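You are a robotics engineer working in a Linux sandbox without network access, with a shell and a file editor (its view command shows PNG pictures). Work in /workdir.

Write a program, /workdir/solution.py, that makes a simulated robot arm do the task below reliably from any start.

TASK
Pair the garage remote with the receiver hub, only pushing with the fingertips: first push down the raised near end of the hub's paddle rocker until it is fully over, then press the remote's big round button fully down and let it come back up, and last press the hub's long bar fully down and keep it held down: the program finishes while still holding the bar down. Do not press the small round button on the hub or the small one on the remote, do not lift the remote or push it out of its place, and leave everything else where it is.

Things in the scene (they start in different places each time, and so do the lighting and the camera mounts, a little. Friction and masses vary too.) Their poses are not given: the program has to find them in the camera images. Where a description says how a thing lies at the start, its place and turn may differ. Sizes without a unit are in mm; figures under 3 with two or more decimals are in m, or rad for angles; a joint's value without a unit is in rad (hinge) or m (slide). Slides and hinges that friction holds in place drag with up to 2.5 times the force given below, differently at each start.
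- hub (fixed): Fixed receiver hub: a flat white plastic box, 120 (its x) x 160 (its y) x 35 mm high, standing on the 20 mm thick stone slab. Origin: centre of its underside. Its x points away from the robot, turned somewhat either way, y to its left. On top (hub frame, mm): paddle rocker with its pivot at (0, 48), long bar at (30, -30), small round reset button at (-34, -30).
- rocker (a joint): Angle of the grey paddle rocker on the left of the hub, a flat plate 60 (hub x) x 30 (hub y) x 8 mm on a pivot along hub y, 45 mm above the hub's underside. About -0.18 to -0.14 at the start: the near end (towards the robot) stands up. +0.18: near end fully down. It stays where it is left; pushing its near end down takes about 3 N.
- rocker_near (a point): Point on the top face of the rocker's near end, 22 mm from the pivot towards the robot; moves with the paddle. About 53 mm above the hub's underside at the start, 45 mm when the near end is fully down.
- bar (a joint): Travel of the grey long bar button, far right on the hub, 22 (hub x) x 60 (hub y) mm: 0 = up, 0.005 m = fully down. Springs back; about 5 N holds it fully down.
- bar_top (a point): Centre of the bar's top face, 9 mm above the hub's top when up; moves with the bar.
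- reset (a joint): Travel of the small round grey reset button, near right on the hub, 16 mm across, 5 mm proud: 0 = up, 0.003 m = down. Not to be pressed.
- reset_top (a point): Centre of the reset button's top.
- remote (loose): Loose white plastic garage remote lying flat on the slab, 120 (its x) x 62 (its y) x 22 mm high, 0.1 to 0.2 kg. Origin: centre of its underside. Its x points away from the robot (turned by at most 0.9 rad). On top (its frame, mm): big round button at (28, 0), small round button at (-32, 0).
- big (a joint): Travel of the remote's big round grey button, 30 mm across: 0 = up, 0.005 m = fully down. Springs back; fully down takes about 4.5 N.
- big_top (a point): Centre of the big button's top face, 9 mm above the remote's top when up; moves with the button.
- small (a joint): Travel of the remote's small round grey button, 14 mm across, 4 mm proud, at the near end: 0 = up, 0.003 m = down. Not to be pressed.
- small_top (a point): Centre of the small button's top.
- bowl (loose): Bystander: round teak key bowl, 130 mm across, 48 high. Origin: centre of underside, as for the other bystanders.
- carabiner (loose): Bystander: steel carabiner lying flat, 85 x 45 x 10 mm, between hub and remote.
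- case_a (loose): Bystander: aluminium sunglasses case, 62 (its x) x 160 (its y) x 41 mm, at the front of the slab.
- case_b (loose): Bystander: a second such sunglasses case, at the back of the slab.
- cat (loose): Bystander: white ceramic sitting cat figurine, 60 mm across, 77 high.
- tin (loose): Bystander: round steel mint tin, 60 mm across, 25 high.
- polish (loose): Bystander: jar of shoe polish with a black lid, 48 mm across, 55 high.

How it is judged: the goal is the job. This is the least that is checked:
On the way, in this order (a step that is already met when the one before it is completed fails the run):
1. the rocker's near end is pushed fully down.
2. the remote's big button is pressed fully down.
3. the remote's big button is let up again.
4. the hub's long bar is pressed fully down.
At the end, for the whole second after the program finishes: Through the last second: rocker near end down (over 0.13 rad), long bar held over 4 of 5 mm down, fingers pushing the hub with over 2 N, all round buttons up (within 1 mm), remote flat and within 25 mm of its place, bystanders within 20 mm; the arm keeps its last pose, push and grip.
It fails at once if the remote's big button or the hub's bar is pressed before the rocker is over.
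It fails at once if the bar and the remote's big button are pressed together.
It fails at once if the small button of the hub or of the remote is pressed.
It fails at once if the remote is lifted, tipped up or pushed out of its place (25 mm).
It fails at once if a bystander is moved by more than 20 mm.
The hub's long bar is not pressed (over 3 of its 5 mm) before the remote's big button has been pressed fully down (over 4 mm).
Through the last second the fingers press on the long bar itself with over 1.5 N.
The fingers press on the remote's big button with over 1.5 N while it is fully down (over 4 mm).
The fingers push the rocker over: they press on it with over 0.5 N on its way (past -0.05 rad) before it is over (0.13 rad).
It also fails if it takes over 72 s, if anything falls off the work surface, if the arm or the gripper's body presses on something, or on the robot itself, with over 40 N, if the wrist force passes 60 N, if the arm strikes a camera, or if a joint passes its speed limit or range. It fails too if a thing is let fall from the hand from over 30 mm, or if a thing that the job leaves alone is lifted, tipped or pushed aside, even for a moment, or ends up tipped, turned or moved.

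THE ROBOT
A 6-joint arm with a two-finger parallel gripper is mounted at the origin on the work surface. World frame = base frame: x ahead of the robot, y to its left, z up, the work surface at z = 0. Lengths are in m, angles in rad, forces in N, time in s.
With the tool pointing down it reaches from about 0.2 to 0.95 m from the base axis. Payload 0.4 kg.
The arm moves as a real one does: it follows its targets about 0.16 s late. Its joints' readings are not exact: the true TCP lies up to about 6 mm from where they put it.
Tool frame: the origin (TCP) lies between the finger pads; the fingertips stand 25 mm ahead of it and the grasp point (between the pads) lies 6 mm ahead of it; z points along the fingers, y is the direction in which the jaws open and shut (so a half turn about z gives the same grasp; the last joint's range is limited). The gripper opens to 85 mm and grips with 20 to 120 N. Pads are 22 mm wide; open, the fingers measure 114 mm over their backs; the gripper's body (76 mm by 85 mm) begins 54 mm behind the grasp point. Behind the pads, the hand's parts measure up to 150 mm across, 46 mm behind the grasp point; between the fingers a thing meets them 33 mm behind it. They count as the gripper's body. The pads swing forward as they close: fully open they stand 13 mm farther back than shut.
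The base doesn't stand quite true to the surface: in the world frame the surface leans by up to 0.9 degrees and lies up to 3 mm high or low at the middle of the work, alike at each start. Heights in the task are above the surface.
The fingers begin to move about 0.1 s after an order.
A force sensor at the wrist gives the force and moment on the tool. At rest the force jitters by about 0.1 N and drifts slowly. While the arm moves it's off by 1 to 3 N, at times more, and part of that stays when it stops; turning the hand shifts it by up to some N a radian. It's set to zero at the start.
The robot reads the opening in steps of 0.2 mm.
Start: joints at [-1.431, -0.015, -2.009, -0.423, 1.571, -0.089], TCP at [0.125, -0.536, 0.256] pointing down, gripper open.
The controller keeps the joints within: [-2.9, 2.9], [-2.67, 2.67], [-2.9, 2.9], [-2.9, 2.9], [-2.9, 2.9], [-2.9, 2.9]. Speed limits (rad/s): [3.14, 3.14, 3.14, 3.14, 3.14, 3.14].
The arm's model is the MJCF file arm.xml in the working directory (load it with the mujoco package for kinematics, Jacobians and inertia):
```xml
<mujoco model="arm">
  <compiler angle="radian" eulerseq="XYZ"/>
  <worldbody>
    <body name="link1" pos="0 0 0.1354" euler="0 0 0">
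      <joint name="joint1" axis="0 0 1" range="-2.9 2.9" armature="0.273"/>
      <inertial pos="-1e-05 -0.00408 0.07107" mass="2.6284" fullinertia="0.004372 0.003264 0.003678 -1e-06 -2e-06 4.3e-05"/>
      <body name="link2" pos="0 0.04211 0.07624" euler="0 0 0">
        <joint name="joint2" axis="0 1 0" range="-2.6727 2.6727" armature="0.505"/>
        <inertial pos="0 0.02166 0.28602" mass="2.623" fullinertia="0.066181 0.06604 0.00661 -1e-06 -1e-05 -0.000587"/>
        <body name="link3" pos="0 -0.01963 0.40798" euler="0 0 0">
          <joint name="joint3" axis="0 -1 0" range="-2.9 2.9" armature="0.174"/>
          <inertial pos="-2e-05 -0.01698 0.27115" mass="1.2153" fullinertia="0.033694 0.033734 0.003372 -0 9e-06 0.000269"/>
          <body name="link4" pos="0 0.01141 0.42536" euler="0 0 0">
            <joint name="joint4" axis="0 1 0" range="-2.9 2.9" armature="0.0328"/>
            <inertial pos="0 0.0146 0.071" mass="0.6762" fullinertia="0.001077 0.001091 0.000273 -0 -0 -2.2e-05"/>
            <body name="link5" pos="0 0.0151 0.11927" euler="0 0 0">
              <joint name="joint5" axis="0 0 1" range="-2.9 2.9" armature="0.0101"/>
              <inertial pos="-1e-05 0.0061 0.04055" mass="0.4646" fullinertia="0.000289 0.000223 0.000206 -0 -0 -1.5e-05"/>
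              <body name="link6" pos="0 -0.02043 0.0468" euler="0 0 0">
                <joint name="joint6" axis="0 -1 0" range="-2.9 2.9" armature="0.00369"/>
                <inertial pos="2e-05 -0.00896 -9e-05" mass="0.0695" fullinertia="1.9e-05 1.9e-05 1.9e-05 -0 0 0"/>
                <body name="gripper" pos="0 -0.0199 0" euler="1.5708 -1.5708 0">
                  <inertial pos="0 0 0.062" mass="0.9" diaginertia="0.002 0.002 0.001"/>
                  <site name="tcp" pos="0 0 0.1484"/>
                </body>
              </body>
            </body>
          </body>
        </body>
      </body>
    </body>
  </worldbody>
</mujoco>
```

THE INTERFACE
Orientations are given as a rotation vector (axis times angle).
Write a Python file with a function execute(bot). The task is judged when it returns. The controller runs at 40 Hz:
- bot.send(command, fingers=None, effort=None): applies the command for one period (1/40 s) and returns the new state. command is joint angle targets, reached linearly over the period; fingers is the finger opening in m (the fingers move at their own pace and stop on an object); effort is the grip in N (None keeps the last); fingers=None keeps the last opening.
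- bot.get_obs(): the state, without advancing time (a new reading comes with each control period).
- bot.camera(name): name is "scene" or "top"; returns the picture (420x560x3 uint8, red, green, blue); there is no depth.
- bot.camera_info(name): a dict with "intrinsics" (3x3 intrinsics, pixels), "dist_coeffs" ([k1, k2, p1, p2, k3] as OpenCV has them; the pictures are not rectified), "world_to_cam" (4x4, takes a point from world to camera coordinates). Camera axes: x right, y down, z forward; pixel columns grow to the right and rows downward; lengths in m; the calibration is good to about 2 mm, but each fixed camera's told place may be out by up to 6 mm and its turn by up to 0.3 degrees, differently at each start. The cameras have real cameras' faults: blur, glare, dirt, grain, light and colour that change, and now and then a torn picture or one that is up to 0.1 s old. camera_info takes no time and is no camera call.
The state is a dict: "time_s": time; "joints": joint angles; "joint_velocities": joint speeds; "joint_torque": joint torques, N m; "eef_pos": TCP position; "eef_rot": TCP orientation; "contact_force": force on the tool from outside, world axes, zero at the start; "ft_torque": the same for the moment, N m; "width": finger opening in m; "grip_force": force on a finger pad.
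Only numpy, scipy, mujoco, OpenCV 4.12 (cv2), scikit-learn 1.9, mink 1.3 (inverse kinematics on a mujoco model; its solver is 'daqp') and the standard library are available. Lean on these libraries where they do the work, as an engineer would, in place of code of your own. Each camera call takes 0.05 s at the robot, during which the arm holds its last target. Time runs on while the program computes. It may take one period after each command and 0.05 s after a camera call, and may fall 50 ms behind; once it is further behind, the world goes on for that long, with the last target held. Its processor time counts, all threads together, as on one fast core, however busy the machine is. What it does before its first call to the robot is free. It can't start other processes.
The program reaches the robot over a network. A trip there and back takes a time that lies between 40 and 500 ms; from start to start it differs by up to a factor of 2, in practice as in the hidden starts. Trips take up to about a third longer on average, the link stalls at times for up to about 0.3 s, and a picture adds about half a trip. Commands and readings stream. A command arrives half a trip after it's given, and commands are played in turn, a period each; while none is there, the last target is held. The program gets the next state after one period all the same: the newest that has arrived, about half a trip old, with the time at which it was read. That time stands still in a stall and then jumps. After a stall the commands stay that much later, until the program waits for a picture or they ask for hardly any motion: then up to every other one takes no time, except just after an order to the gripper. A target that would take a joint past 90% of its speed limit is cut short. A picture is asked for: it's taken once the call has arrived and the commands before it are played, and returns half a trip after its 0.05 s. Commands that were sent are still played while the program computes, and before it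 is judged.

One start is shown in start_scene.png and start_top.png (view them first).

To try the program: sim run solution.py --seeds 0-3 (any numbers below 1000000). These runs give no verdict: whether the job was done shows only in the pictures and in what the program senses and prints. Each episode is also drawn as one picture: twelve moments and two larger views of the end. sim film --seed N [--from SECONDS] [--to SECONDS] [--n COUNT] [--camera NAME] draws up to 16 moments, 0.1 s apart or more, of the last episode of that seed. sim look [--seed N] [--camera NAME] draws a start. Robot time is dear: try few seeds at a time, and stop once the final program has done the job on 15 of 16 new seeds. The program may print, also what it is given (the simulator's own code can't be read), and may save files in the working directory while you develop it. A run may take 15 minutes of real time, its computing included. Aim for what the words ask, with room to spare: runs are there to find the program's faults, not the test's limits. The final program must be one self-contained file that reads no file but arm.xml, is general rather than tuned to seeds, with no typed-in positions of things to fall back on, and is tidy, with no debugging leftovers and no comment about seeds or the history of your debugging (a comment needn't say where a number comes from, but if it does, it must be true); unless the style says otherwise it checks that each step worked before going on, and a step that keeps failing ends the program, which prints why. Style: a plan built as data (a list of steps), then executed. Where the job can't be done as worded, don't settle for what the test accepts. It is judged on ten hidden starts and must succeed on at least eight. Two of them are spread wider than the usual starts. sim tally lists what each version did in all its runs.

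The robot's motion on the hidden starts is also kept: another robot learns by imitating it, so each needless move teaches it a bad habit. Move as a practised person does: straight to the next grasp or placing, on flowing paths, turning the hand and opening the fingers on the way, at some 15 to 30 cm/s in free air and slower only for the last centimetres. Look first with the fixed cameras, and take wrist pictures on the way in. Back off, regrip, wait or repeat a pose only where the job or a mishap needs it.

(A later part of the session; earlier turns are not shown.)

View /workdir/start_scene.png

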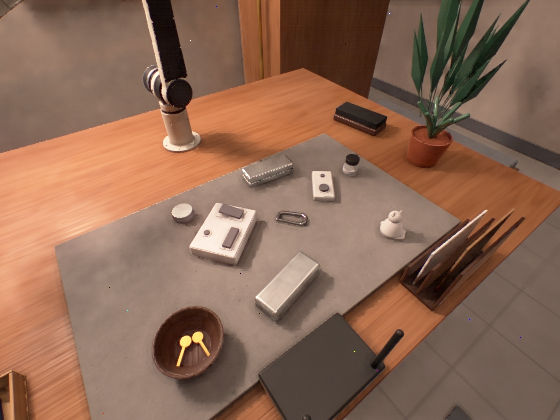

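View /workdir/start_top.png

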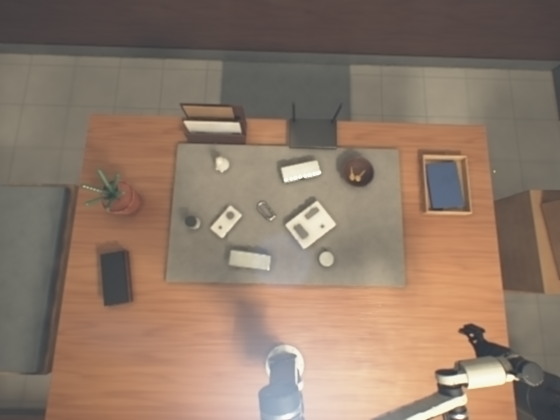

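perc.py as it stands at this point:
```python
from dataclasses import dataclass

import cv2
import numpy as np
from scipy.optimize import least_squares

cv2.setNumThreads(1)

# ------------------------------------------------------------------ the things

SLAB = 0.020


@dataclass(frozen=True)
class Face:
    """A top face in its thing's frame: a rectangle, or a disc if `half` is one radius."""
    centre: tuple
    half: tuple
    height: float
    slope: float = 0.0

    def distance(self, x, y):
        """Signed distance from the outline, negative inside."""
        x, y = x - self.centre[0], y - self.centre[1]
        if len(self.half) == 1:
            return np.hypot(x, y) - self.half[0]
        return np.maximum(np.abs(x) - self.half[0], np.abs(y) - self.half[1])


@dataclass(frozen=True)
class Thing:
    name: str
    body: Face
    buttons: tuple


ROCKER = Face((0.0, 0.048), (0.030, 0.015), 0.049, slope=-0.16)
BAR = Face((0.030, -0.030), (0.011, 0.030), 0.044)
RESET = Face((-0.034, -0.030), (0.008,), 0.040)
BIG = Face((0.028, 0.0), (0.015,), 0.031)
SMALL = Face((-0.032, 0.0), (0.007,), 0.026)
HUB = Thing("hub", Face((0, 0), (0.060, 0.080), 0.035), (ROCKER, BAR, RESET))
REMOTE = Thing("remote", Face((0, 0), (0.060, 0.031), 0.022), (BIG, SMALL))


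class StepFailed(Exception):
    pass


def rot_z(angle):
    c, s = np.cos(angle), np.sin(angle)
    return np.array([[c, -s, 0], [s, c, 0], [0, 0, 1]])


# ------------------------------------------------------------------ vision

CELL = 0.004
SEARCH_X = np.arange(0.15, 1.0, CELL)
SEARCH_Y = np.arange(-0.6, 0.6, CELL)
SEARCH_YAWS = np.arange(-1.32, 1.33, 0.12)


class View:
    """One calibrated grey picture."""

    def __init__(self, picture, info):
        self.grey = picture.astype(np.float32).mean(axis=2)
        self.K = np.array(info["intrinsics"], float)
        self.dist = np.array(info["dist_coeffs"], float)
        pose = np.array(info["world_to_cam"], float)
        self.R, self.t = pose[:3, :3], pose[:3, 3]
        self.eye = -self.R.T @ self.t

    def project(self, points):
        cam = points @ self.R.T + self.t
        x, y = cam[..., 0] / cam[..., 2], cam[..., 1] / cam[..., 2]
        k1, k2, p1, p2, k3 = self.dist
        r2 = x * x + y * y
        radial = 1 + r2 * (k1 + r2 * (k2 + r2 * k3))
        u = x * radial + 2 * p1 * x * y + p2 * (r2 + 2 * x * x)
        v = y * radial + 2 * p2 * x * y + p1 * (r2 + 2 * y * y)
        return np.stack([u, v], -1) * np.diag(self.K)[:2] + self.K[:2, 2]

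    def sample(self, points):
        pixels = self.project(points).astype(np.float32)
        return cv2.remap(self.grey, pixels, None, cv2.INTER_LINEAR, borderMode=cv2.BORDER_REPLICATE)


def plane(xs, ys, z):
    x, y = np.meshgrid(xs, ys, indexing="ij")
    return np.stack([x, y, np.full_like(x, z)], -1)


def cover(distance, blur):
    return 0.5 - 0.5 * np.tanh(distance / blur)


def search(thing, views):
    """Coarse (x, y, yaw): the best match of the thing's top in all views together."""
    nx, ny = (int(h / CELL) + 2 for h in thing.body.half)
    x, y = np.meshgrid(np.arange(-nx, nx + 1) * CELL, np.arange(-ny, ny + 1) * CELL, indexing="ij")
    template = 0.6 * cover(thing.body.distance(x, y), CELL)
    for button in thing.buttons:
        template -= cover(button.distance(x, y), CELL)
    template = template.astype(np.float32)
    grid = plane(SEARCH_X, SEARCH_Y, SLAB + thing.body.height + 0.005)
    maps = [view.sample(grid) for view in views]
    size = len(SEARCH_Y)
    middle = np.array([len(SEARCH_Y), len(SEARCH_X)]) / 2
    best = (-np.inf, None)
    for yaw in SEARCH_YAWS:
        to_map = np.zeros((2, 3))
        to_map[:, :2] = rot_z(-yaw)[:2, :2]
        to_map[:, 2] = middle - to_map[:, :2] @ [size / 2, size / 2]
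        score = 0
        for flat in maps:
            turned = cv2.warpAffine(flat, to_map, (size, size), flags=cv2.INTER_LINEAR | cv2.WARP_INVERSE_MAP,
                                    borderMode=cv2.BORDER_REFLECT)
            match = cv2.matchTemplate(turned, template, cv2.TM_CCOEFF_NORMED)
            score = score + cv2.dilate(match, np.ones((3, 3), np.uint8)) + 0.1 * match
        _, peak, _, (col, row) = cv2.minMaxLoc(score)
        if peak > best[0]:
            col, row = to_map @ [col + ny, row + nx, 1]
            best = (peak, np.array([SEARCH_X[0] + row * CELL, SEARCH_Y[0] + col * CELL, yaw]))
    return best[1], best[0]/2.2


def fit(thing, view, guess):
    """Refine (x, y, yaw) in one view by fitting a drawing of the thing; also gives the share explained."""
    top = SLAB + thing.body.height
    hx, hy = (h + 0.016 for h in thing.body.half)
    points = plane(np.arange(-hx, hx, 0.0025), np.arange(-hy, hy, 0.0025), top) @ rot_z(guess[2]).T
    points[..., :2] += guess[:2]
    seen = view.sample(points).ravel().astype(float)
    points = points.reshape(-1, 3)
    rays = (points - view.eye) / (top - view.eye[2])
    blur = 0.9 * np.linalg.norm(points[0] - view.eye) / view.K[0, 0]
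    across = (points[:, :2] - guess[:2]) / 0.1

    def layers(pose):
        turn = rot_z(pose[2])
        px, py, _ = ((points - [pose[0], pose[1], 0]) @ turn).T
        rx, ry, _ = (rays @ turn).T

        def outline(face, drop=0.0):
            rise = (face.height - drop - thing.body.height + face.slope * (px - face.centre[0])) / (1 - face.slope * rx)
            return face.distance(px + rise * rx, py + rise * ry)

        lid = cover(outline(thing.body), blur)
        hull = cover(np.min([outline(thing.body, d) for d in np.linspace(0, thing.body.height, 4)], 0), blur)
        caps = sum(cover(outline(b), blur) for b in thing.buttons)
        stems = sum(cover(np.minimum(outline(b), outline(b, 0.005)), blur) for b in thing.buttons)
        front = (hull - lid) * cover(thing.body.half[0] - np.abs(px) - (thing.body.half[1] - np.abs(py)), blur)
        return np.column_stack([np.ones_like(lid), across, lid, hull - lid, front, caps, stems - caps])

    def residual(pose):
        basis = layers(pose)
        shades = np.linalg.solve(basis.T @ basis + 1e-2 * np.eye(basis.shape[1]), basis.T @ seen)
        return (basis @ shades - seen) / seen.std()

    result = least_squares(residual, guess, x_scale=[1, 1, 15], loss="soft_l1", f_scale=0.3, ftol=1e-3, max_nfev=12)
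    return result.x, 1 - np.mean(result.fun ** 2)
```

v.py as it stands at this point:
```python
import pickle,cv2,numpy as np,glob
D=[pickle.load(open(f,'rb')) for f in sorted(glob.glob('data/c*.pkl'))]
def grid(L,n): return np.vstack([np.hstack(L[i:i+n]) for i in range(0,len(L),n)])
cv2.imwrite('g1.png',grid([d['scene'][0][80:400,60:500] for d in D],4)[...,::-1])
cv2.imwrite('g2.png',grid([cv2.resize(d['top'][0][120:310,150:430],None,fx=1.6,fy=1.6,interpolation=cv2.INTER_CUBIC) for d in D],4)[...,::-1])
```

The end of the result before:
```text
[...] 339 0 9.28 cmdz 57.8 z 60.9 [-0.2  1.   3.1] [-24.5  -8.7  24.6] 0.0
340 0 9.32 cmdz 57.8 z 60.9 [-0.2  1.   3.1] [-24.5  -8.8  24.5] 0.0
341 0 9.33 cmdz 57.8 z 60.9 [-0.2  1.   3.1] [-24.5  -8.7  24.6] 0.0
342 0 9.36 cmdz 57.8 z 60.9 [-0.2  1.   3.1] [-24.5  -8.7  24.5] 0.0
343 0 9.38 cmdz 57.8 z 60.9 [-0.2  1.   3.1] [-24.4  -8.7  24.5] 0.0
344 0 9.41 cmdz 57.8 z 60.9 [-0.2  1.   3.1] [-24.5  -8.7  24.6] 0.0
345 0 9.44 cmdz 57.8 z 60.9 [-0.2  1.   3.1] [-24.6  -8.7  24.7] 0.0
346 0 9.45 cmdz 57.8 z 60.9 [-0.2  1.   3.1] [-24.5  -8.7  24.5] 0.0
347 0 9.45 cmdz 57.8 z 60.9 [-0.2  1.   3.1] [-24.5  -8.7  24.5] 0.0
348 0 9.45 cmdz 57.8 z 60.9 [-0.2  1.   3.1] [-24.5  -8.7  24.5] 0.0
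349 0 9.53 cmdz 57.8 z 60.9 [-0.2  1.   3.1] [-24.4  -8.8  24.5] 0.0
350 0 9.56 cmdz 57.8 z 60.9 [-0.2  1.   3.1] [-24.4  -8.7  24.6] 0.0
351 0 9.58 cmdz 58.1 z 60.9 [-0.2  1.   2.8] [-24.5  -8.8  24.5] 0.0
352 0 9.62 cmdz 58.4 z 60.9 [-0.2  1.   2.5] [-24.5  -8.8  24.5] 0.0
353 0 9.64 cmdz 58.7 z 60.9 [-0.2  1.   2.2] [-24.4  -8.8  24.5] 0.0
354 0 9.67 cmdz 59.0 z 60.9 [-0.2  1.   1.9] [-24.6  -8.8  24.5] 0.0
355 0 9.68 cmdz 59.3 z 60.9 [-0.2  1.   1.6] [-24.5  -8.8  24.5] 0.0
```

```bash
cd /workdir; cat > solution.py <<'E'
"""Pair the garage remote with its hub: flip the rocker, click the big button, hold the bar.

Hub and remote are found by fitting their known shapes to both fixed cameras. Each control is
then pushed with the closed fingertips. A push has worked when the control first gave way by
its stroke and then stood firm against more force than it takes to move it.
"""
from collections import deque
from dataclasses import dataclass, replace

import cv2
import mink
import mujoco
import numpy as np
from scipy.interpolate import BSpline
from scipy.optimize import least_squares
from scipy.spatial.transform import Rotation, Slerp

cv2.setNumThreads(1)

UP = np.array([0.0, 0.0, 1.0])


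class StepFailed(Exception):
    """A step did not do what it should; the message says why."""


def rot_z(angle):
    c, s = np.cos(angle), np.sin(angle)
    return np.array([[c, -s, 0], [s, c, 0], [0, 0, 1]])


# ---------------------------------------------------------------------------- the things

@dataclass(frozen=True)
class Face:
    """A top face in its thing's frame: a rectangle, or a disc if `half` is just a radius."""
    centre: tuple
    half: tuple
    height: float
    fall: float = 0.0       # how steeply it falls along the thing's x

    def distance(self, x, y):
        """Signed distance from the outline, negative inside."""
        x, y = x - self.centre[0], y - self.centre[1]
        if len(self.half) == 1:
            return np.hypot(x, y) - self.half[0]
        return np.maximum(np.abs(x) - self.half[0], np.abs(y) - self.half[1])

    @property
    def middle(self):
        return (*self.centre, self.height)


@dataclass(frozen=True)
class Thing:
    name: str
    body: Face
    buttons: tuple


@dataclass(frozen=True)
class Pose:
    """Where a thing lies: the centre of its underside and its turn about the vertical."""
    origin: np.ndarray
    yaw: float

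    def place(self, point):
        return self.origin + rot_z(self.yaw) @ point


SLAB = 0.020
ROCKER = Face((0.0, 0.048), (0.030, 0.015), 0.049, fall=0.16)
ROCKER_NEAR = (-0.022, 0.048, 0.053)
ROCKER_OVER = 0.18
BAR = Face((0.030, -0.030), (0.011, 0.030), 0.044)
RESET = Face((-0.034, -0.030), (0.008,), 0.040)
BIG = Face((0.028, 0.0), (0.015,), 0.031)
SMALL = Face((-0.032, 0.0), (0.007,), 0.026)

HUB = Thing("hub", Face((0.0, 0.0), (0.060, 0.080), 0.035), (ROCKER, BAR, RESET))
HUB_FLIPPED = replace(HUB, buttons=(replace(ROCKER, fall=-ROCKER_OVER), BAR, RESET))
REMOTE = Thing("remote", Face((0.0, 0.0), (0.060, 0.031), 0.022), (BIG, SMALL))


# ---------------------------------------------------------------------------- vision

CAMERAS = ("scene", "top")
CELL = 0.004                                # grid of the coarse search
SEARCH_X = np.arange(0.15, 1.0, CELL)
SEARCH_Y = np.arange(-0.6, 0.6, CELL)
SEARCH_YAWS = np.arange(-1.8, 1.81, 0.12)
MIN_MATCH = 0.5                             # correlation needed in the coarse search
MIN_FIT = 0.55                              # share of a picture patch that a fit must explain
MAX_DISAGREEMENT = (0.030, 0.12)            # between the cameras, in place and in turn
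CAMERA_PLACE_ERROR, CAMERA_TURN_ERROR, SURFACE_ERROR = 0.003, 0.0025, 0.003


class View:
    """One calibrated picture, in grey."""

    def __init__(self, picture, info):
        self.grey = np.asarray(picture, np.float32).mean(axis=2)
        self.K = np.array(info["intrinsics"], float)
        self.distortion = np.array(info["dist_coeffs"], float)
        to_camera = np.array(info["world_to_cam"], float)
        self.R, self.t = to_camera[:3, :3], to_camera[:3, 3]
        self.eye = -self.R.T @ self.t

    def project(self, points):
        seen = points @ self.R.T + self.t
        x, y = seen[..., 0] / seen[..., 2], seen[..., 1] / seen[..., 2]
        k1, k2, p1, p2, k3 = self.distortion
        r2 = x * x + y * y
        radial = 1 + r2 * (k1 + r2 * (k2 + r2 * k3))
        u = x * radial + 2 * p1 * x * y + p2 * (r2 + 2 * x * x)
        v = y * radial + 2 * p2 * x * y + p1 * (r2 + 2 * y * y)
        return np.stack([u, v], -1) * np.diag(self.K)[:2] + self.K[:2, 2]

    def sample(self, points):
        """The brightness seen at a grid of world points."""
        pixels = self.project(points).astype(np.float32)
        return cv2.remap(self.grey, pixels, None, cv2.INTER_LINEAR, borderMode=cv2.BORDER_REPLICATE)


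def level_grid(xs, ys, z):
    x, y = np.meshgrid(xs, ys, indexing="ij")
    return np.stack([x, y, np.full_like(x, z)], -1)


def cover(distance, blur):
    """1 inside an outline and 0 outside, with a soft edge."""
    return 0.5 - 0.5 * np.tanh(distance / blur)


def search(thing, views):
    """The (x, y, yaw) at which the thing's top best matches all views, and that correlation."""
    nx, ny = (int(half / CELL) + 2 for half in thing.body.half)
    x, y = CELL * np.mgrid[-nx:nx + 1, -ny:ny + 1]
    template = 0.6 * cover(thing.body.distance(x, y), CELL)
    template -= sum(cover(button.distance(x, y), CELL) for button in thing.buttons)
    template = template.astype(np.float32)

    grid = level_grid(SEARCH_X, SEARCH_Y, SLAB + thing.body.height + 0.005)
    maps = [view.sample(grid) for view in views]
    size = len(SEARCH_Y)
    middle = np.array([len(SEARCH_Y), len(SEARCH_X)]) / 2
    leeway = np.ones((3, 3), np.uint8)      # for the cameras' calibration errors
    best, best_score = None, -np.inf
    for yaw in SEARCH_YAWS:
        turn = rot_z(-yaw)[:2, :2]
        to_map = np.column_stack([turn, middle - turn @ [size / 2, size / 2]])
        scores = 0
        for flat in maps:
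            turned = cv2.warpAffine(flat, to_map, (size, size), flags=cv2.INTER_LINEAR | cv2.WARP_INVERSE_MAP)
            match = cv2.matchTemplate(turned, template, cv2.TM_CCOEFF_NORMED)
            scores = scores + (0.9 * cv2.dilate(match, leeway) + 0.1 * match) / len(maps)
        _, score, _, (col, row) = cv2.minMaxLoc(scores)
        if score > best_score:
            col, row = to_map @ [col + ny, row + nx, 1]
            best, best_score = np.array([SEARCH_X[0] + row * CELL, SEARCH_Y[0] + col * CELL, yaw]), score
    return best, best_score


def fit(thing, view, guess):
    """Refine (x, y, yaw) in one view by fitting a drawing of the thing with free shades.

    Also gives the share of the picture patch that the drawing explains.
    """
    body = thing.body
    top = SLAB + body.height
    xs, ys = (np.arange(-half - 0.016, half + 0.016, 0.0025) for half in body.half)
    points = level_grid(xs, ys, top) @ rot_z(guess[2]).T + [guess[0], guess[1], 0]
    seen = view.sample(points).ravel().astype(float)
    seen = (seen - seen.mean()) / (seen.std() + 1e-6)
    points = points.reshape(-1, 3)
    rays = (points - view.eye) / (top - view.eye[2])
    blur = 0.9 * np.linalg.norm(points[0] - view.eye) / view.K[0, 0]
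    lighting = np.column_stack([np.ones(len(points)), 10 * (points[:, :2] - guess[:2])])

    def residual(pose):
        turn = rot_z(pose[2])
        px, py, _ = ((points - [pose[0], pose[1], 0]) @ turn).T
        rx, ry, _ = (rays @ turn).T

        def outline(face, below=0.0):
            rise = face.height - below - body.height - face.fall * (px - face.centre[0])
            rise /= 1 + face.fall * rx
            return face.distance(px + rise * rx, py + rise * ry)

        lid = cover(outline(body), blur)
        walls = cover(np.min([outline(body, d) for d in np.linspace(0, body.height, 4)], 0), blur) - lid
        end_walls = walls * cover(body.half[0] - np.abs(px) - body.half[1] + np.abs(py), blur)
        caps = sum(cover(outline(b), blur) for b in thing.buttons)
        stems = sum(cover(np.minimum(outline(b), outline(b, 0.005)), blur) for b in thing.buttons) - caps
        layers = np.column_stack([lighting, lid, walls, end_walls, caps, stems])
        shades = np.linalg.solve(layers.T @ layers + 0.01 * np.eye(layers.shape[1]), layers.T @ seen)
        return layers @ shades - seen

    result = least_squares(residual, guess, x_scale=[1, 1, 15], loss="soft_l1", f_scale=0.3, ftol=1e-3, max_nfev=12)
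    return result.x, np.mean(seen ** 2) - np.mean(result.fun ** 2)


def triangulate(sightings, height):
    """The likeliest point from (camera place, point seen) pairs and its expected height."""
    weight = np.outer(UP, UP) / SURFACE_ERROR ** 2
    total = weight @ (height * UP)
    for eye, point in sightings:
        reach = np.linalg.norm(point - eye)
        ray = (point - eye) / reach
        across = (np.eye(3) - np.outer(ray, ray)) / (CAMERA_PLACE_ERROR ** 2 + (CAMERA_TURN_ERROR * reach) ** 2)
        weight, total = weight + across, total + across @ point
    return np.linalg.solve(weight, total)


def locate(thing, views):
    """The thing's pose, from those views that show it clearly."""
    guess, match = search(thing, views)
    fits = [(view, *fit(thing, view, guess)) for view in views]
    clear = [(view, found) for view, found, share in fits if share > MIN_FIT]
    if match < MIN_MATCH or not clear:
        raise StepFailed(f"the {thing.name} is not to be seen (match {match:.2f})")
    spread = np.ptp([found for _, found in clear], axis=0)
    if np.hypot(*spread[:2]) > MAX_DISAGREEMENT[0] or spread[2] > MAX_DISAGREEMENT[1]:
        raise StepFailed(f"the cameras disagree on where the {thing.name} is")
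    top = SLAB + thing.body.height
    x, y, _ = triangulate([(view.eye, np.append(found[:2], top)) for view, found in clear], top)
    return Pose(np.array([x, y, SLAB]), np.mean([found[2] for _, found in clear]))


def rocker_looks_over(hub, views):
    guess = np.append(hub.origin[:2], hub.yaw)
    return sum(fit(HUB_FLIPPED, view, guess)[1] - fit(HUB, view, guess)[1] for view in views) > 0


# ---------------------------------------------------------------------------- the arm

PERIOD = 1 / 40
FINGERTIP = np.array([0.0, 0.0, 0.025])     # in the tool frame
GRIP = 40.0
JOINT_STIFFNESS = np.array([2000.0, 2000.0, 2000.0, 370.0, 300.0, 300.0])   # N m / rad
TRAVEL_HEIGHT = 0.130                       # of the fingertips, clear of the tallest bystander
TRAVEL_SPEED = 0.28
ACCELERATION = 0.6
CORNER = 0.07                               # how far along the way the corners are rounded
UNLOAD_DISTANCE = 0.005                     # the lean of a push fades over this much of the way out
BUMP_FORCE = 12.0


def hand_turn(yaw, tilt=0.0):
    """Fingers down, the pads' width along `yaw`, the hand leaning back by `tilt`."""
    return Rotation.from_euler("ZYX", [yaw, -tilt, np.pi])


def arch(start, goal):
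    """Closely spaced points from start to goal: straight up if need be, across, and straight down."""
    above_start = np.append(start[:2], max(start[2], TRAVEL_HEIGHT))
    above_goal = np.append(goal[:2], max(goal[2], TRAVEL_HEIGHT))
    across = above_goal - above_start
    corner = across * min(CORNER / max(np.linalg.norm(across), 1e-9), 1 / 3)
    controls = [start, above_start, above_start + corner, above_goal - corner, above_goal, goal]
    curve = BSpline([0, 0, 0, 0, 1, 2, 3, 3, 3, 3], controls, 3)(np.linspace(0, 3, 600))
    along = np.append(0, np.cumsum(np.linalg.norm(np.diff(curve, axis=0), axis=1)))
    even = np.linspace(0, along[-1], 400)
    return np.column_stack([np.interp(even, along, axis) for axis in curve.T]), even


def pace(points, along, end_speed):
    """The distance covered after each period, from rest, within the speed and acceleration limits."""
    step = along[1]
    bend = np.linalg.norm(np.gradient(np.gradient(points, step, axis=0), step, axis=0), axis=1)
    squared = np.minimum(TRAVEL_SPEED ** 2, 1.5 * ACCELERATION / np.maximum(bend, 1e-6))
    squared[0], squared[-1] = 0.0, end_speed ** 2
    speed = np.sqrt(np.min(squared + 2 * ACCELERATION * np.abs(along[:, None] - along), axis=1))
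    times = np.append(0, np.cumsum(2 * step / (speed[1:] + speed[:-1])))
    return np.interp(np.linspace(0, times[-1], int(times[-1] / PERIOD) + 2)[1:], times, along)


class Arm:
    """Streams fingertip poses to the robot, with the fingers shut."""

    def __init__(self, bot):
        self.model = mujoco.MjModel.from_xml_path("arm.xml")
        self.kinematics = mink.Configuration(self.model)
        self.task = mink.FrameTask("tcp", "site", position_cost=1.0, orientation_cost=1.0)
        self.bot = bot
        self.state = bot.get_obs()
        self.kinematics.update(np.array(self.state["joints"]))
        self.target, self.turn = self.tip, Rotation.from_rotvec(self.state["eef_rot"])

    @property
    def tip(self):
        """Where the fingertips were at the newest reading."""
        return self.state["eef_pos"] + Rotation.from_rotvec(self.state["eef_rot"]).apply(FINGERTIP)

    @property
    def force(self):
        return np.array(self.state["contact_force"])

    def send(self, target, turn):
        """Command one period; tells whether a new reading came with it."""
        self.target, self.turn = target, turn
        self.task.set_target(mink.SE3.from_rotation_and_translation(
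            mink.SO3.from_matrix(turn.as_matrix()), target - turn.apply(FINGERTIP)))
        for _ in range(2):
            change = mink.solve_ik(self.kinematics, [self.task], 1.0, "daqp", damping=1e-6)
            self.kinematics.integrate_inplace(change, 1.0)
        before = self.state["time_s"]
        self.state = self.bot.send(self.kinematics.q.copy(), fingers=0.0, effort=GRIP)
        return self.state["time_s"] > before

    def stay(self, seconds):
        for _ in range(round(seconds / PERIOD)):
            self.send(self.target, self.turn)

    def flex(self):
        """How far the fingertips yield, up and sideways, per newton that pushes them up."""
        jacobian = np.zeros((3, self.model.nv))
        mujoco.mj_jac(self.model, self.kinematics.data, jacobian, None, self.target, self.model.body("gripper").id)
        return jacobian @ (jacobian[2] / JOINT_STIFFNESS)

    def travel(self, goal, turn, end_speed=0.0):
        """Let go of whatever is being pushed and arch over to the goal, turning the hand on the way."""
        start, lean = self.tip, self.target - self.tip
        points, along = arch(start, goal)
        turning = Slerp([0, 1], Rotation.concatenate([self.turn, turn]))
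        for covered in pace(points, along, end_speed):
            point = np.array([np.interp(covered, along, axis) for axis in points.T])
            share = np.interp(covered / along[-1], [0.05, 0.9], [0, 1])
            self.send(point + lean * max(0, 1 - covered / UNLOAD_DISTANCE), turning(share ** 2 * (3 - 2 * share)))
            if np.linalg.norm(self.tip - start) > 0.015 and np.linalg.norm(self.force) > BUMP_FORCE:
                self.send(self.tip, self.turn)
                self.stay(0.5)
                raise StepFailed("the hand bumped into something on its way")


# ---------------------------------------------------------------------------- the steps

HOVER = 0.010           # above a control, where the slow approach begins
SEARCH_DEPTH = 0.014    # below its expected top, where the search for it is given up
TOUCH_FORCE = 1.0
BLIND_FORCE = 4.0       # the most that a push may build up before its touch is known
REACTION_TIME = 0.45    # from a command to the reading that shows its effect
PUSH_TIME_LIMIT = 6.0
ATTEMPTS = 3


class Job:
    """What the steps share: the arm, the newest pictures and the poses found in them."""

    def __init__(self, bot):
        self.bot = bot
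        self.arm = Arm(bot)
        self.out_of_view = (self.arm.target, self.arm.turn)
        self.views = []
        self.poses = {}
        self.unloaded = 0.0     # the vertical force reading just before the latest touch

    def look(self):
        self.views = [View(self.bot.camera(name), self.bot.camera_info(name)) for name in CAMERAS]
        self.poses = {thing: locate(thing, self.views) for thing in (HUB, REMOTE)}

    def look_again(self):
        self.arm.travel(*self.out_of_view)
        self.arm.stay(REACTION_TIME)
        self.look()


@dataclass(frozen=True)
class Look:
    name: str

    def run(self, job):
        job.look()
        return ", ".join(f"{thing.name} at ({pose.origin[0]:.3f}, {pose.origin[1]:.3f}) turned {pose.yaw:.2f}"
                         for thing, pose in job.poses.items())

    retry = run


@dataclass(frozen=True)
class Push:
    """Come down on a control and push it to its stop. The next move lets it go."""
    name: str
    thing: Thing
    point: tuple        # where to push, in the thing's frame
    stroke: float       # how far the control gives there
    proof: float        # a force that only its stop can bear
    force: float        # the force to push with
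    tilt: float = 0.0

    def run(self, job):
        top = job.poses[self.thing].place(self.point)
        speed = (self.stroke + 0.001) / REACTION_TIME
        job.arm.travel(top + HOVER * UP, hand_turn(job.poses[HUB].yaw, self.tilt), speed)
        given, force = self.bear_down(job, top, speed)
        if not 0.7 * self.stroke < given < self.stroke + 0.004:
            raise StepFailed(f"it gave {1000 * given:.1f} mm instead of {1000 * self.stroke:.0f}")
        return f"gave {1000 * given:.1f} mm, then stood firm at {force:.1f} N"

    def retry(self, job):
        job.look_again()
        return self.run(job)

    def bear_down(self, job, top, speed):
        """Descend until the stop is felt; gives the stroke and the force found.

        Readings come late, so the target never leads the highest place where the stop could be
        by more than the arm flexes under the force allowed. The arm also flexes outwards, so
        the target leans inwards to match: the push stays vertical and does not drag the thing.
        """
        arm = job.arm
        flex = arm.flex()
        height = untouched = arm.target[2]
        free_readings = deque([arm.force[2]], maxlen=15)
        lean, firm = 0.0, 0
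        touching = False
        for _ in range(round(PUSH_TIME_LIMIT / PERIOD)):
            stop = min(untouched - self.stroke, arm.tip[2])
            lowest = stop - flex[2] * (self.force if touching else BLIND_FORCE)
            height = min(height, max(height - speed * PERIOD, lowest))
            load = np.clip((stop - height) / flex[2], 0, self.force) if touching else 0.0
            lean = min(load, lean + 2 * speed * PERIOD / flex[2])
            if not arm.send(np.append(top[:2] - lean * flex[:2], height), arm.turn):
                continue

            job.unloaded = np.median(free_readings)
            force = arm.force[2] - job.unloaded
            touching = force > TOUCH_FORCE and arm.tip[2] < top[2] + HOVER
            if not touching:
                free_readings.append(arm.force[2])
                untouched = min(arm.tip[2], top[2] + HOVER)
            firm = firm + 1 if force > self.proof else 0
            if firm >= 2:
                return untouched - arm.tip[2], force
            if untouched < top[2] - SEARCH_DEPTH:
                raise StepFailed("the fingertips met nothing")
        raise StepFailed("its stop was never felt")


class Flip(Push):
    """A push on the rocker, which stays where it is left and so cannot give way twice."""

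    def retry(self, job):
        job.look_again()
        return "seen to be over" if rocker_looks_over(job.poses[HUB], job.views) else self.run(job)


class Hold(Push):
    """A push that is kept up, and is checked once more when it has settled."""

    def run(self, job):
        outcome = super().run(job)
        job.arm.stay(REACTION_TIME)
        force = job.arm.force[2] - job.unloaded
        if force < self.proof:
            raise StepFailed(f"the push fell to {force:.1f} N")
        return f"{outcome}; holding with {force:.1f} N"


# On the rocker the hand leans so that the fingertips end up flat on the tipped paddle.
PLAN = [
    Look("find the hub and the remote"),
    Flip("push the rocker over", HUB, ROCKER_NEAR, stroke=0.009, proof=12.0, force=16.0, tilt=ROCKER_OVER),
    Push("click the remote's big button", REMOTE, BIG.middle, stroke=0.005, proof=7.0, force=10.0),
    Hold("hold the hub's bar down", HUB, BAR.middle, stroke=0.005, proof=7.5, force=11.0),
]


def carry_out(step, job):
    """Run one step, again if it fails; tells whether it worked in the end."""
    for attempt in range(ATTEMPTS):
        try:
            print(f"{step.name}: {step.retry(job) if attempt else step.run(job)}")
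            return True
        except StepFailed as why:
            print(f"{step.name} failed: {why}")
    return False


def execute(bot):
    job = Job(bot)
    for step in PLAN:
        if not carry_out(step, job):
            print(f"Giving up: could not {step.name} in {ATTEMPTS} attempts.")
            return
    print("Done: the bar is being held down.")
E
cat > dev_tail.py <<'E'

import pickle, os, time
_execute=execute
class Spy:
    def __init__(s,b): s.b=b; s.log=[]; s.pics={}
    def __getattr__(s,n): return getattr(s.b,n)
    def camera(s,n):
        p=s.b.camera(n); s.pics.setdefault(n,[]).append(p); s.pics[n+'_info']=s.b.camera_info(n); return p
    def send(s,q,**k):
        o=s.b.send(q,**k); s.log.append(dict(o,q=q)); return o
def execute(bot):
    s=Spy(bot); _execute(s)
    for n in CAMERAS: s.camera(n)
    name='data/r_%d.pkl'%int(abs(s.pics['top_info']['world_to_cam'][0][3])*1e6)
    pickle.dump((s.log,s.pics),open(name,'wb')); print(name)
E
cat > t2.py <<'E'
import pickle,glob,time
from solution import *
for f in sorted(glob.glob('data/c*.pkl')):
  d=pickle.load(open(f,'rb'));V=[View(d[n][0],d[n+'_info']) for n in CAMERAS];t=time.process_time()
  P=[locate(th,V) for th in(HUB,REMOTE)];t=time.process_time()-t
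  g=np.append(P[0].origin[:2],P[0].yaw)
  print(f,[(p.origin.round(3)[:2].tolist(),round(float(p.yaw),2)) for p in P],'%.2f'%t,[round(float(fit(HUB_FLIPPED,v,g)[1]-fit(HUB,v,g)[1]),3) for v in V])
E
OMP_NUM_THREADS=1 python3 t2.py && cat solution.py dev_tail.py > dev.py && sim run dev.py --seeds 0-2
```

```text
data/c00.pkl [([1.152, -0.262], -1.13), ([0.088, -0.067], 1.76)] 0.28 [0.006, -0.002]
Traceback (most recent call last):
  File "/workdir/t2.py", line 5, in <module>
    P=[locate(th,V) for th in(HUB,REMOTE)];t=time.process_time()-t
       ~~~~~~^^^^^^
  File "/workdir/solution.py", line 224, in locate
    raise StepFailed(f"the cameras disagree on where the {thing.name} is")
solution.StepFailed: the cameras disagree on where the remote is
```

```bash
cd /workdir; python3 - <<'E'
s=open('solution.py').read()
s=s.replace("""SEARCH_X = np.arange(0.15, 1.0, CELL)
SEARCH_Y = np.arange(-0.6, 0.6, CELL)
""","""SEARCH_X = np.arange(0.12, 1.0, CELL)
SEARCH_Y = np.arange(-0.6, 0.6, CELL)
SEARCH_MARGIN = 0.10                        # a thing's middle lies this far inside the grid
REACH = 0.95
""")
s=s.replace("""    maps = [view.sample(grid) for view in views]
""","""    maps = [view.sample(grid) for view in views]
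    margin = round(SEARCH_MARGIN / CELL)
    possible = np.pad(np.linalg.norm(grid, axis=2)[margin:-margin, margin:-margin] < REACH, margin).astype(np.uint8)
""")
s=s.replace("""        scores = 0
        for flat in maps:
            turned = cv2.warpAffine(flat, to_map, (size, size), flags=cv2.INTER_LINEAR | cv2.WARP_INVERSE_MAP)
            match = cv2.matchTemplate(turned, template, cv2.TM_CCOEFF_NORMED)
""","""        mask, *turned = (cv2.warpAffine(flat, to_map, (size, size), flags=cv2.INTER_LINEAR | cv2.WARP_INVERSE_MAP)
                         for flat in (possible, *maps))
        scores = 0
        for flat in turned:
            match = cv2.matchTemplate(flat, template, cv2.TM_CCOEFF_NORMED)
""")
s=s.replace("cv2.minMaxLoc(scores)","cv2.minMaxLoc(scores, mask[nx:-nx, ny:-ny].copy())")
open('solution.py','w').write(s)
E
OMP_NUM_THREADS=1 python3 t2.py && cat solution.py dev_tail.py > dev.py && sim run dev.py --seeds 0-2
```

```text
data/c00.pkl [([0.528, 0.258], -0.39), ([0.599, -0.254], 0.54)] 0.24 [-0.06, -0.001]
data/c01.pkl [([0.521, -0.114], 0.14), ([0.615, 0.247], 0.09)] 0.24 [-0.067, 0.001]
data/c02.pkl [([0.495, -0.179], -0.36), ([0.455, 0.292], -0.9)] 0.25 [-0.064, -0.002]
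data/c03.pkl [([0.551, 0.233], -0.56), ([0.477, -0.069], -0.11)] 0.24 [-0.092, -0.003]
data/c04.pkl [([0.591, -0.275], 0.24), ([0.475, 0.155], -0.89)] 0.24 [-0.03, 0.001]
data/c05.pkl [([0.51, 0.261], 0.15), ([0.516, -0.156], -1.04)] 0.25 [-0.063, 0.006]
data/c06.pkl [([0.446, 0.25], 0.47), ([0.53, -0.098], 0.06)] 0.24 [-0.071, 0.001]
data/c07.pkl [([0.53, 0.212], 0.38), ([0.568, -0.235], -0.36)] 0.24 [-0.035, -0.0]
data/c08.pkl [([0.607, -0.189], -0.12), ([0.454, 0.204], 0.67)] 0.25 [-0.039, 0.006]
data/c09.pkl [([0.627, -0.11], 0.52), ([0.602, 0.11], 0.39)] 0.27 [-0.021, -0.002]
data/c10.pkl [([0.576, 0.147], -0.2), ([0.51, -0.158], 0.34)] 0.26 [-0.058, -0.001]
data/c11.pkl [([0.544, 0.135], -0.81), ([0.546, -0.262], -1.18)] 0.23 [-0.041, -0.005]
data/c12.pkl [([0.535, -0.172], 0.12), ([0.572, 0.22], -0.52)] 0.25 [-0.027, -0.003]
data/c13.pkl [([0.524, -0.092], 0.15), ([0.59, 0.296], -0.4)] 0.24 [-0.046, 0.0]
data/c14.pkl [([0.5, -0.131], 0.44), ([0.616, 0.291], 0.81)] 0.25 [-0.054, -0.0]
data/c15.pkl [([0.523, 0.078], -0.28), ([0.636, -0.176], -0.34)] 0.27 [-0.078, 0.001]
data/c16.pkl [([0.525, -0.301], 0.1), ([0.604, 0.175], 0.83)] 0.26 [-0.045, -0.004]
data/c17.pkl [([0.492, 0.125], -0.03), ([0.52, -0.125], 0.29)] 0.25 [-0.046, 0.001]
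data/c18.pkl [([0.481, -0.283], -0.84), ([0.58, 0.12], -0.21)] 0.24 [-0.029, -0.011]
data/c19.pkl [([0.426, -0.264], -0.31), ([0.447, 0.25], 0.18)] 0.25 [-0.04, 0.001]
seed 0: ran (17.69 s, 0.31 s of it while the program computed)
  peaks (forces smoothed over 0.04 s; joint_speed as a share of its limit): {'wrist_N': 14.28, 'joint_speed': 0.28}
  printed:
    find the hub and the remote: hub at (0.528, 0.258) turned -0.39, remote at (0.599, -0.254) turned 0.54
    push the rocker over: gave 9.6 mm, then stood firm at 13.2 N
    click the remote's big button: gave 5.5 mm, then stood firm at 7.6 N
    hold the hub's bar down: gave 5.5 mm, then stood firm at 8.9 N; holding with 13.0 N
    Done: the bar is being held down.
    data/r_15730.pkl
seed 1: ran (15.61 s, 0.3 s of it while the program computed)
  peaks (forces smoothed over 0.04 s; joint_speed as a share of its limit): {'wrist_N': 22.34, 'joint_speed': 0.2}
  printed:
    find the hub and the remote: hub at (0.521, -0.114) turned 0.14, remote at (0.615, 0.247) turned 0.09
    push the rocker over: gave 10.2 mm, then stood firm at 13.1 N
    click the remote's big button: gave 5.2 mm, then stood firm at 8.2 N
    hold the hub's bar down: gave 5.1 mm, then stood firm at 9.3 N; holding with 11.9 N
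    Done: the bar is being held down.
    data/r_50898.pkl
seed 2: ran (17.05 s, 0.31 s of it while the program computed)
  peaks (forces smoothed over 0.04 s; joint_speed as a share of its limit): {'wrist_N': 22.19, 'joint_speed': 0.29}
  printed:
    find the hub and the remote: hub at (0.510, 0.261) turned 0.15, remote at (0.516, -0.156) turned -1.04
    push the rocker over: gave 8.0 mm, then stood firm at 14.5 N
    click the remote's big button: gave 5.2 mm, then stood firm at 8.0 N
    hold the hub's bar down: gave 5.2 mm, then stood firm at 9.1 N; holding with 12.7 N
    Done: the bar is being held down.
    data/r_78009.pkl
seed 0 drawn, picture: /workdir/pics/film_25_0.png
seed 1 drawn, picture: /workdir/pics/film_25_1.png
seed 2 drawn, picture: /workdir/pics/film_25_2.png
3 run
```

```bash
cd /workdir; cat > an.py <<'E'
import pickle,glob,sys
from solution import *
np.set_printoptions(precision=1,suppress=True,linewidth=200,sign=' ')
rows=[];tiles=[]
for f in sys.argv[1:]:
  L,P=pickle.load(open(f,'rb'))
  V0=[View(P[n][0],P[n+'_info']) for n in CAMERAS];V1=[View(P[n][-1],P[n+'_info']) for n in CAMERAS]
  g,_=search(REMOTE,V0);mv=[((fit(REMOTE,b,g)[0]-fit(REMOTE,a,g)[0])*1e3,round(float(fit(REMOTE,b,g)[1]),2)) for a,b in zip(V0,V1)]
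  h,_=search(HUB,V0);print(f,'remote moved',mv)
  c=V0[0].project(np.array([h[0],h[1],.07]));S=4;M=np.array([[S,0,200-S*c[0]],[0,S,200-S*c[1]]])
  tiles.append(np.vstack([cv2.warpAffine(P['scene'][k],M,(400,400),flags=cv2.INTER_CUBIC) for k in(0,-1)]))
  tip=np.array([o['eef_pos']+Rotation.from_rotvec(o['eef_rot']).apply(FINGERTIP) for o in L]);t=np.array([o['time_s'] for o in L]);F=np.array([o['contact_force'] for o in L])
  im=np.full((330,1600,3),255,'u1');X=t*85
  v=np.linalg.norm(tip[2:]-tip[:-2],axis=1)/np.maximum(t[2:]-t[:-2],1e-3)
  for y in(0,10,20):cv2.line(im,(0,250-y*10),(1600,250-y*10),(220,220,220))
  for x,y,col in((X,F[:,2]*10,(0,0,255)),(X,F[:,0]*10,(255,0,0)),(X,F[:,1]*10,(0,160,0)),(X,tip[:,2]*1e3,(0,0,0)),(X[1:-1],v*500,(200,0,200))):
    cv2.polylines(im,[np.c_[x,250-y].astype('i4')],False,col,1,cv2.LINE_AA)
  rows.append(im)
cv2.imwrite('g1.png',np.vstack(rows));cv2.imwrite('g2.png',np.hstack(tiles)[...,::-1])
E
python3 an.py data/r_*.pkl
```

View /workdir/g1.png

View /workdir/g2.png

```text
data/r_15730.pkl remote moved [(array([-1.7,  0.9, 19.6]), 0.88), (array([-2. ,  1.1, 21.8]), 0.94)]
data/r_50898.pkl remote moved [(array([-3.4, -1.2,  5.9]), 0.89), (array([-3.5, -1. ,  0.1]), 0.91)]
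data/r_78009.pkl remote moved [(array([-1.9,  1. , -5.4]), 0.9), (array([ -2. ,   1.3, -11.1]), 0.94)]
```

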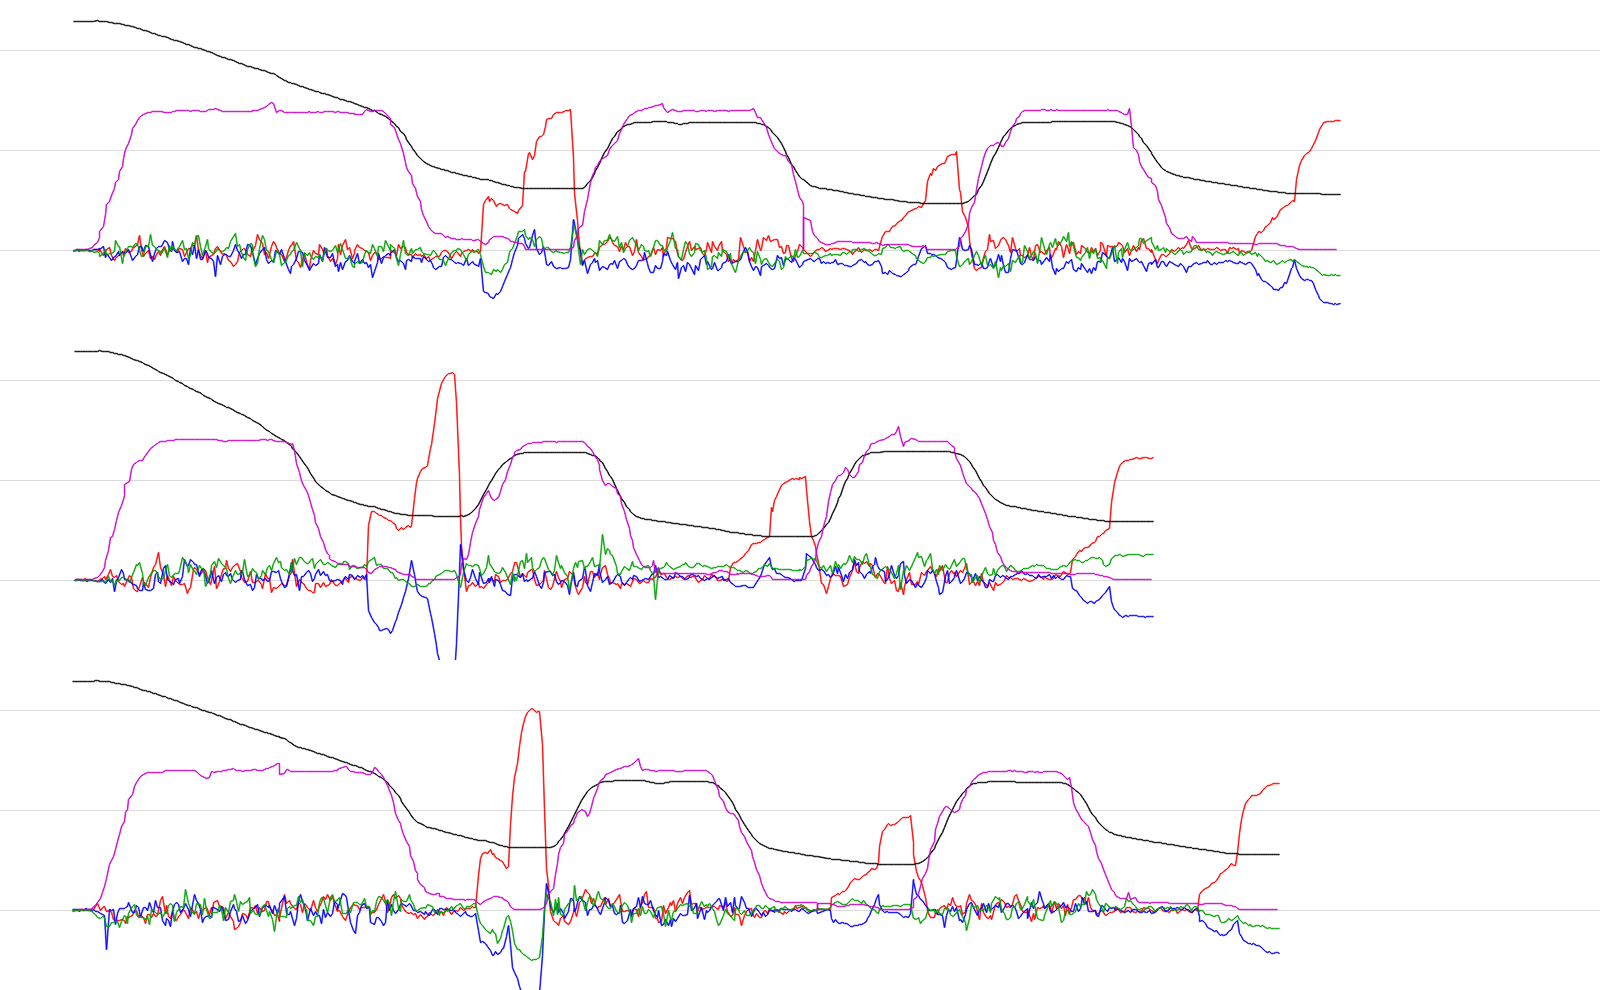

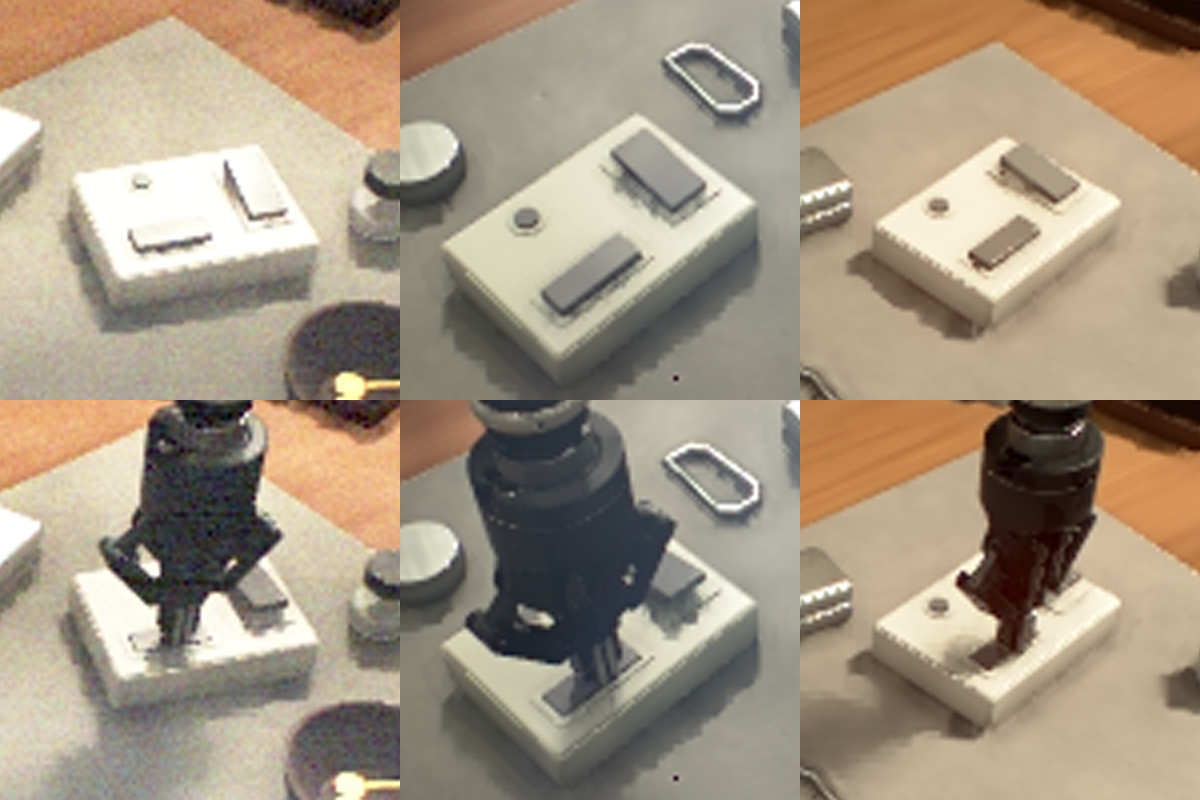

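```bash
cd /workdir; cat > an2.py <<'E'
import pickle,sys
from solution import *
np.set_printoptions(precision=1,suppress=True,linewidth=200,sign=' ')
m=mujoco.MjModel.from_xml_path('arm.xml');d=mujoco.MjData(m)
L,P=pickle.load(open(sys.argv[1],'rb'));t0,t1=map(float,sys.argv[2:4]);ref=None
for i,o in enumerate(L):
  if t0<o['time_s']<t1 and i%2==0:
    d.qpos[:]=o['q'];mujoco.mj_kinematics(m,d);c=d.site('tcp').xpos+d.site('tcp').xmat.reshape(3,3)@FINGERTIP
    tip=o['eef_pos']+Rotation.from_rotvec(o['eef_rot']).apply(FINGERTIP)
    if ref is None: ref=c*[1,1,0]
    print('%.2f'%o['time_s'],(c-ref)*1e3,(tip-ref)*1e3,o['contact_force'])
E
python3 an2.py data/r_50898.pkl 8.4 9.9; echo;python3 an2.py data/r_50898.pkl 4.2 5.6
```

```text
8.43 [  0.   0.  45.] [  1.2   0.3  50.8] [ 0.3  1.3  0.2]
8.47 [-0.   0.  44.3] [  1.    0.3  50.1] [ 0.3  1.3 -0.1]
8.52 [  0.    0.   43.7] [  0.8   0.2  49.2] [-0.   1.4  0.2]
8.57 [  0.   0.  43.] [  0.6   0.2  48.3] [ 0.1  1.3 -0. ]
8.62 [-0.4 -0.1 42.3] [  0.7   0.2  47.7] [-0.5  1.2  1.7]
8.68 [-1.  -0.3 41.7] [  0.7   0.2  47.1] [-0.7  0.9  1.8]
8.70 [-1.4 -0.4 41. ] [  0.7   0.2  46.8] [-0.7  0.9  2.1]
8.78 [-1.8 -0.5 40.3] [  0.7   0.2  45.9] [-0.6  0.9  2.7]
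8.80 [-2.2 -0.7 39.7] [  0.7   0.2  45.6] [-0.7  0.9  2.9]
8.87 [-2.6 -0.8 39. ] [  0.7   0.2  44.7] [-0.8  0.8  3.6]
8.93 [-2.6 -0.8 39. ] [  0.6   0.2  44.2] [ 0.   1.1  3.8]
8.97 [-2.6 -0.8 39. ] [  0.6   0.2  43.9] [ 1.   1.2  4. ]
9.03 [-2.6 -0.8 39. ] [  0.5   0.1  43.5] [ 1.9  1.3  4.2]
9.07 [-2.6 -0.8 39. ] [  0.3   0.1  43.1] [ 1.3  1.4  7.2]
9.11 [-2.6 -0.8 38.8] [  0.3   0.1  43.1] [ 1.1  1.1  8. ]
9.18 [-2.3 -0.7 39.7] [  0.4   0.1  43. ] [ 0.6  1.   9.1]
9.22 [-1.6 -0.5 42. ] [  0.4   0.1  43. ] [ 0.4  1.   9.6]
9.27 [  0.1   0.   47.4] [  0.4   0.1  43. ] [ 0.2  1.1  9.9]
9.32 [  0.3   0.   52.1] [  0.4   0.1  43. ] [-0.   1.  10.1]
9.36 [ 0.3 -0.2 58. ] [  0.4   0.1  43. ] [-0.1  0.9 10.1]
9.41 [ 0.1 -0.8 65.4] [  0.4   0.1  43. ] [-0.1  1.  10.3]
9.47 [-0.1 -1.8 74.1] [  0.3   0.1  43. ] [  1.1   1.3  10.3]
9.53 [-0.5 -3.6 84.3] [-0.1  0.  43.1] [ 2.3  2.   5.8]
9.57 [-1.3 -6.9 95.5] [-1.1 -0.2 43.4] [ 1.9  2.1  3.9]
9.61 [ -2.4 -11.7 105.7] [-2.  -0.5 44.8] [ 1.3  1.9  2.7]
9.67 [ -3.7 -17.7 113.6] [-3.  -0.8 49. ] [ 1.1  1.2 -0.3]
9.72 [ -5.4 -25.1 119.6] [-4.1 -1.1 55.2] [ 0.4  0.9 -1.4]
9.77 [ -7.5 -34.2 124.2] [-4.2 -1.3 61.7] [ 0.3  1.5  0.1]
9.82 [-10.  -45.4 127.4] [-4.4 -1.9 72.8] [ 1.4  1.8  0.4]
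9.87 [-13.  -58.4 129.1] [-4.9 -2.8 81.4] [ 1.2  1.5  0.4]

4.21 [  0.   0.  68.] [ 0.2 -0.3 76.7] [ 0.4  1.1  0. ]
4.27 [ 0.  -0.  66.9] [ 0.1 -0.4 75.3] [ 0.5  1.3  0.2]
4.31 [ 0.  -0.  65.8] [ 0.  -0.5 74.3] [ 0.6  1.3  0. ]
4.38 [-0.4  0.1 64.7] [ 0.6 -0.6 73.5] [-3.8  2.   6.8]
4.42 [-1.3  0.3 63.6] [ 0.6 -0.7 72.5] [-4.4  1.5  6.7]
4.47 [-2.1  0.5 62.4] [ 0.4 -0.8 71.4] [-5.1  1.6  6.4]
4.52 [-2.9  0.7 61.3] [ 0.2 -0.8 70.1] [-4.9  1.2  6.3]
4.57 [-3.7  0.9 60.2] [-0.  -0.8 68.8] [-5.   1.   5.9]
4.62 [-3.9  0.9 60. ] [-0.2 -0.8 67.6] [-5.   0.7  5.8]
4.67 [-3.9  0.9 60. ] [-0.3 -0.8 66.6] [-3.9  0.2  5.1]
4.72 [-3.9  0.9 60. ] [-0.4 -0.8 65.7] [-2.4  0.1  5.2]
4.77 [-3.9  0.9 60. ] [-0.4 -0.8 65.2] [-1.2 -0.1  5.2]
4.83 [-3.9  0.9 59.6] [-0.5 -0.7 64.5] [ 1.3 -0.4  5.2]
4.88 [-3.9  0.9 59.1] [-0.5 -0.8 64.2] [ 0.5 -0.7  8.1]
4.92 [-3.9  0.9 58.9] [-0.5 -0.8 64.1] [-1.1 -0.5 10.1]
4.97 [-3.9  0.9 58.9] [-0.4 -0.8 64.1] [-1.6 -0.6 11.2]
5.03 [-3.9  0.9 58.9] [-0.4 -0.8 64.1] [-1.9 -0.5 11.5]
5.07 [-3.9  0.9 58.8] [-0.4 -0.8 64. ] [-3.3 -0.4 13.1]
5.11 [-3.2  0.6 60.7] [-0.4 -0.8 64. ] [-5.3  0.1 15.7]
5.15 [-1.8 -0.1 64.9] [-0.4 -0.8 63.9] [-7.4  0.5 18.2]
5.22 [-0.4 -0.7 70.6] [-0.4 -0.8 63.9] [-9.1  0.9 20. ]
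5.28 [-0.2 -0.4 75.8] [-0.3 -0.8 63.9] [-9.5  0.9 20.7]
5.33 [  0.    0.2  82.4] [-0.3 -0.8 63.9] [-9.7  0.9 20.7]
5.38 [  0.6   1.5  90.3] [-0.4 -0.8 63.9] [-6.4  0.5 17.7]
5.42 [  1.8   3.9  99.4] [-0.6 -0.7 64.1] [ 3.6 -0.7  6.1]
5.46 [   3.7    8.   108.5] [-1.7 -0.2 64. ] [ 1.1  0.8  1.2]
5.52 [   6.3   13.3  115.6] [-3.9  0.4 65. ] [-0.3  1.4 -0.6]
5.56 [   9.4   20.   121.1] [-4.   0.5 68.2] [ 1.   1.3 -0.3]
```

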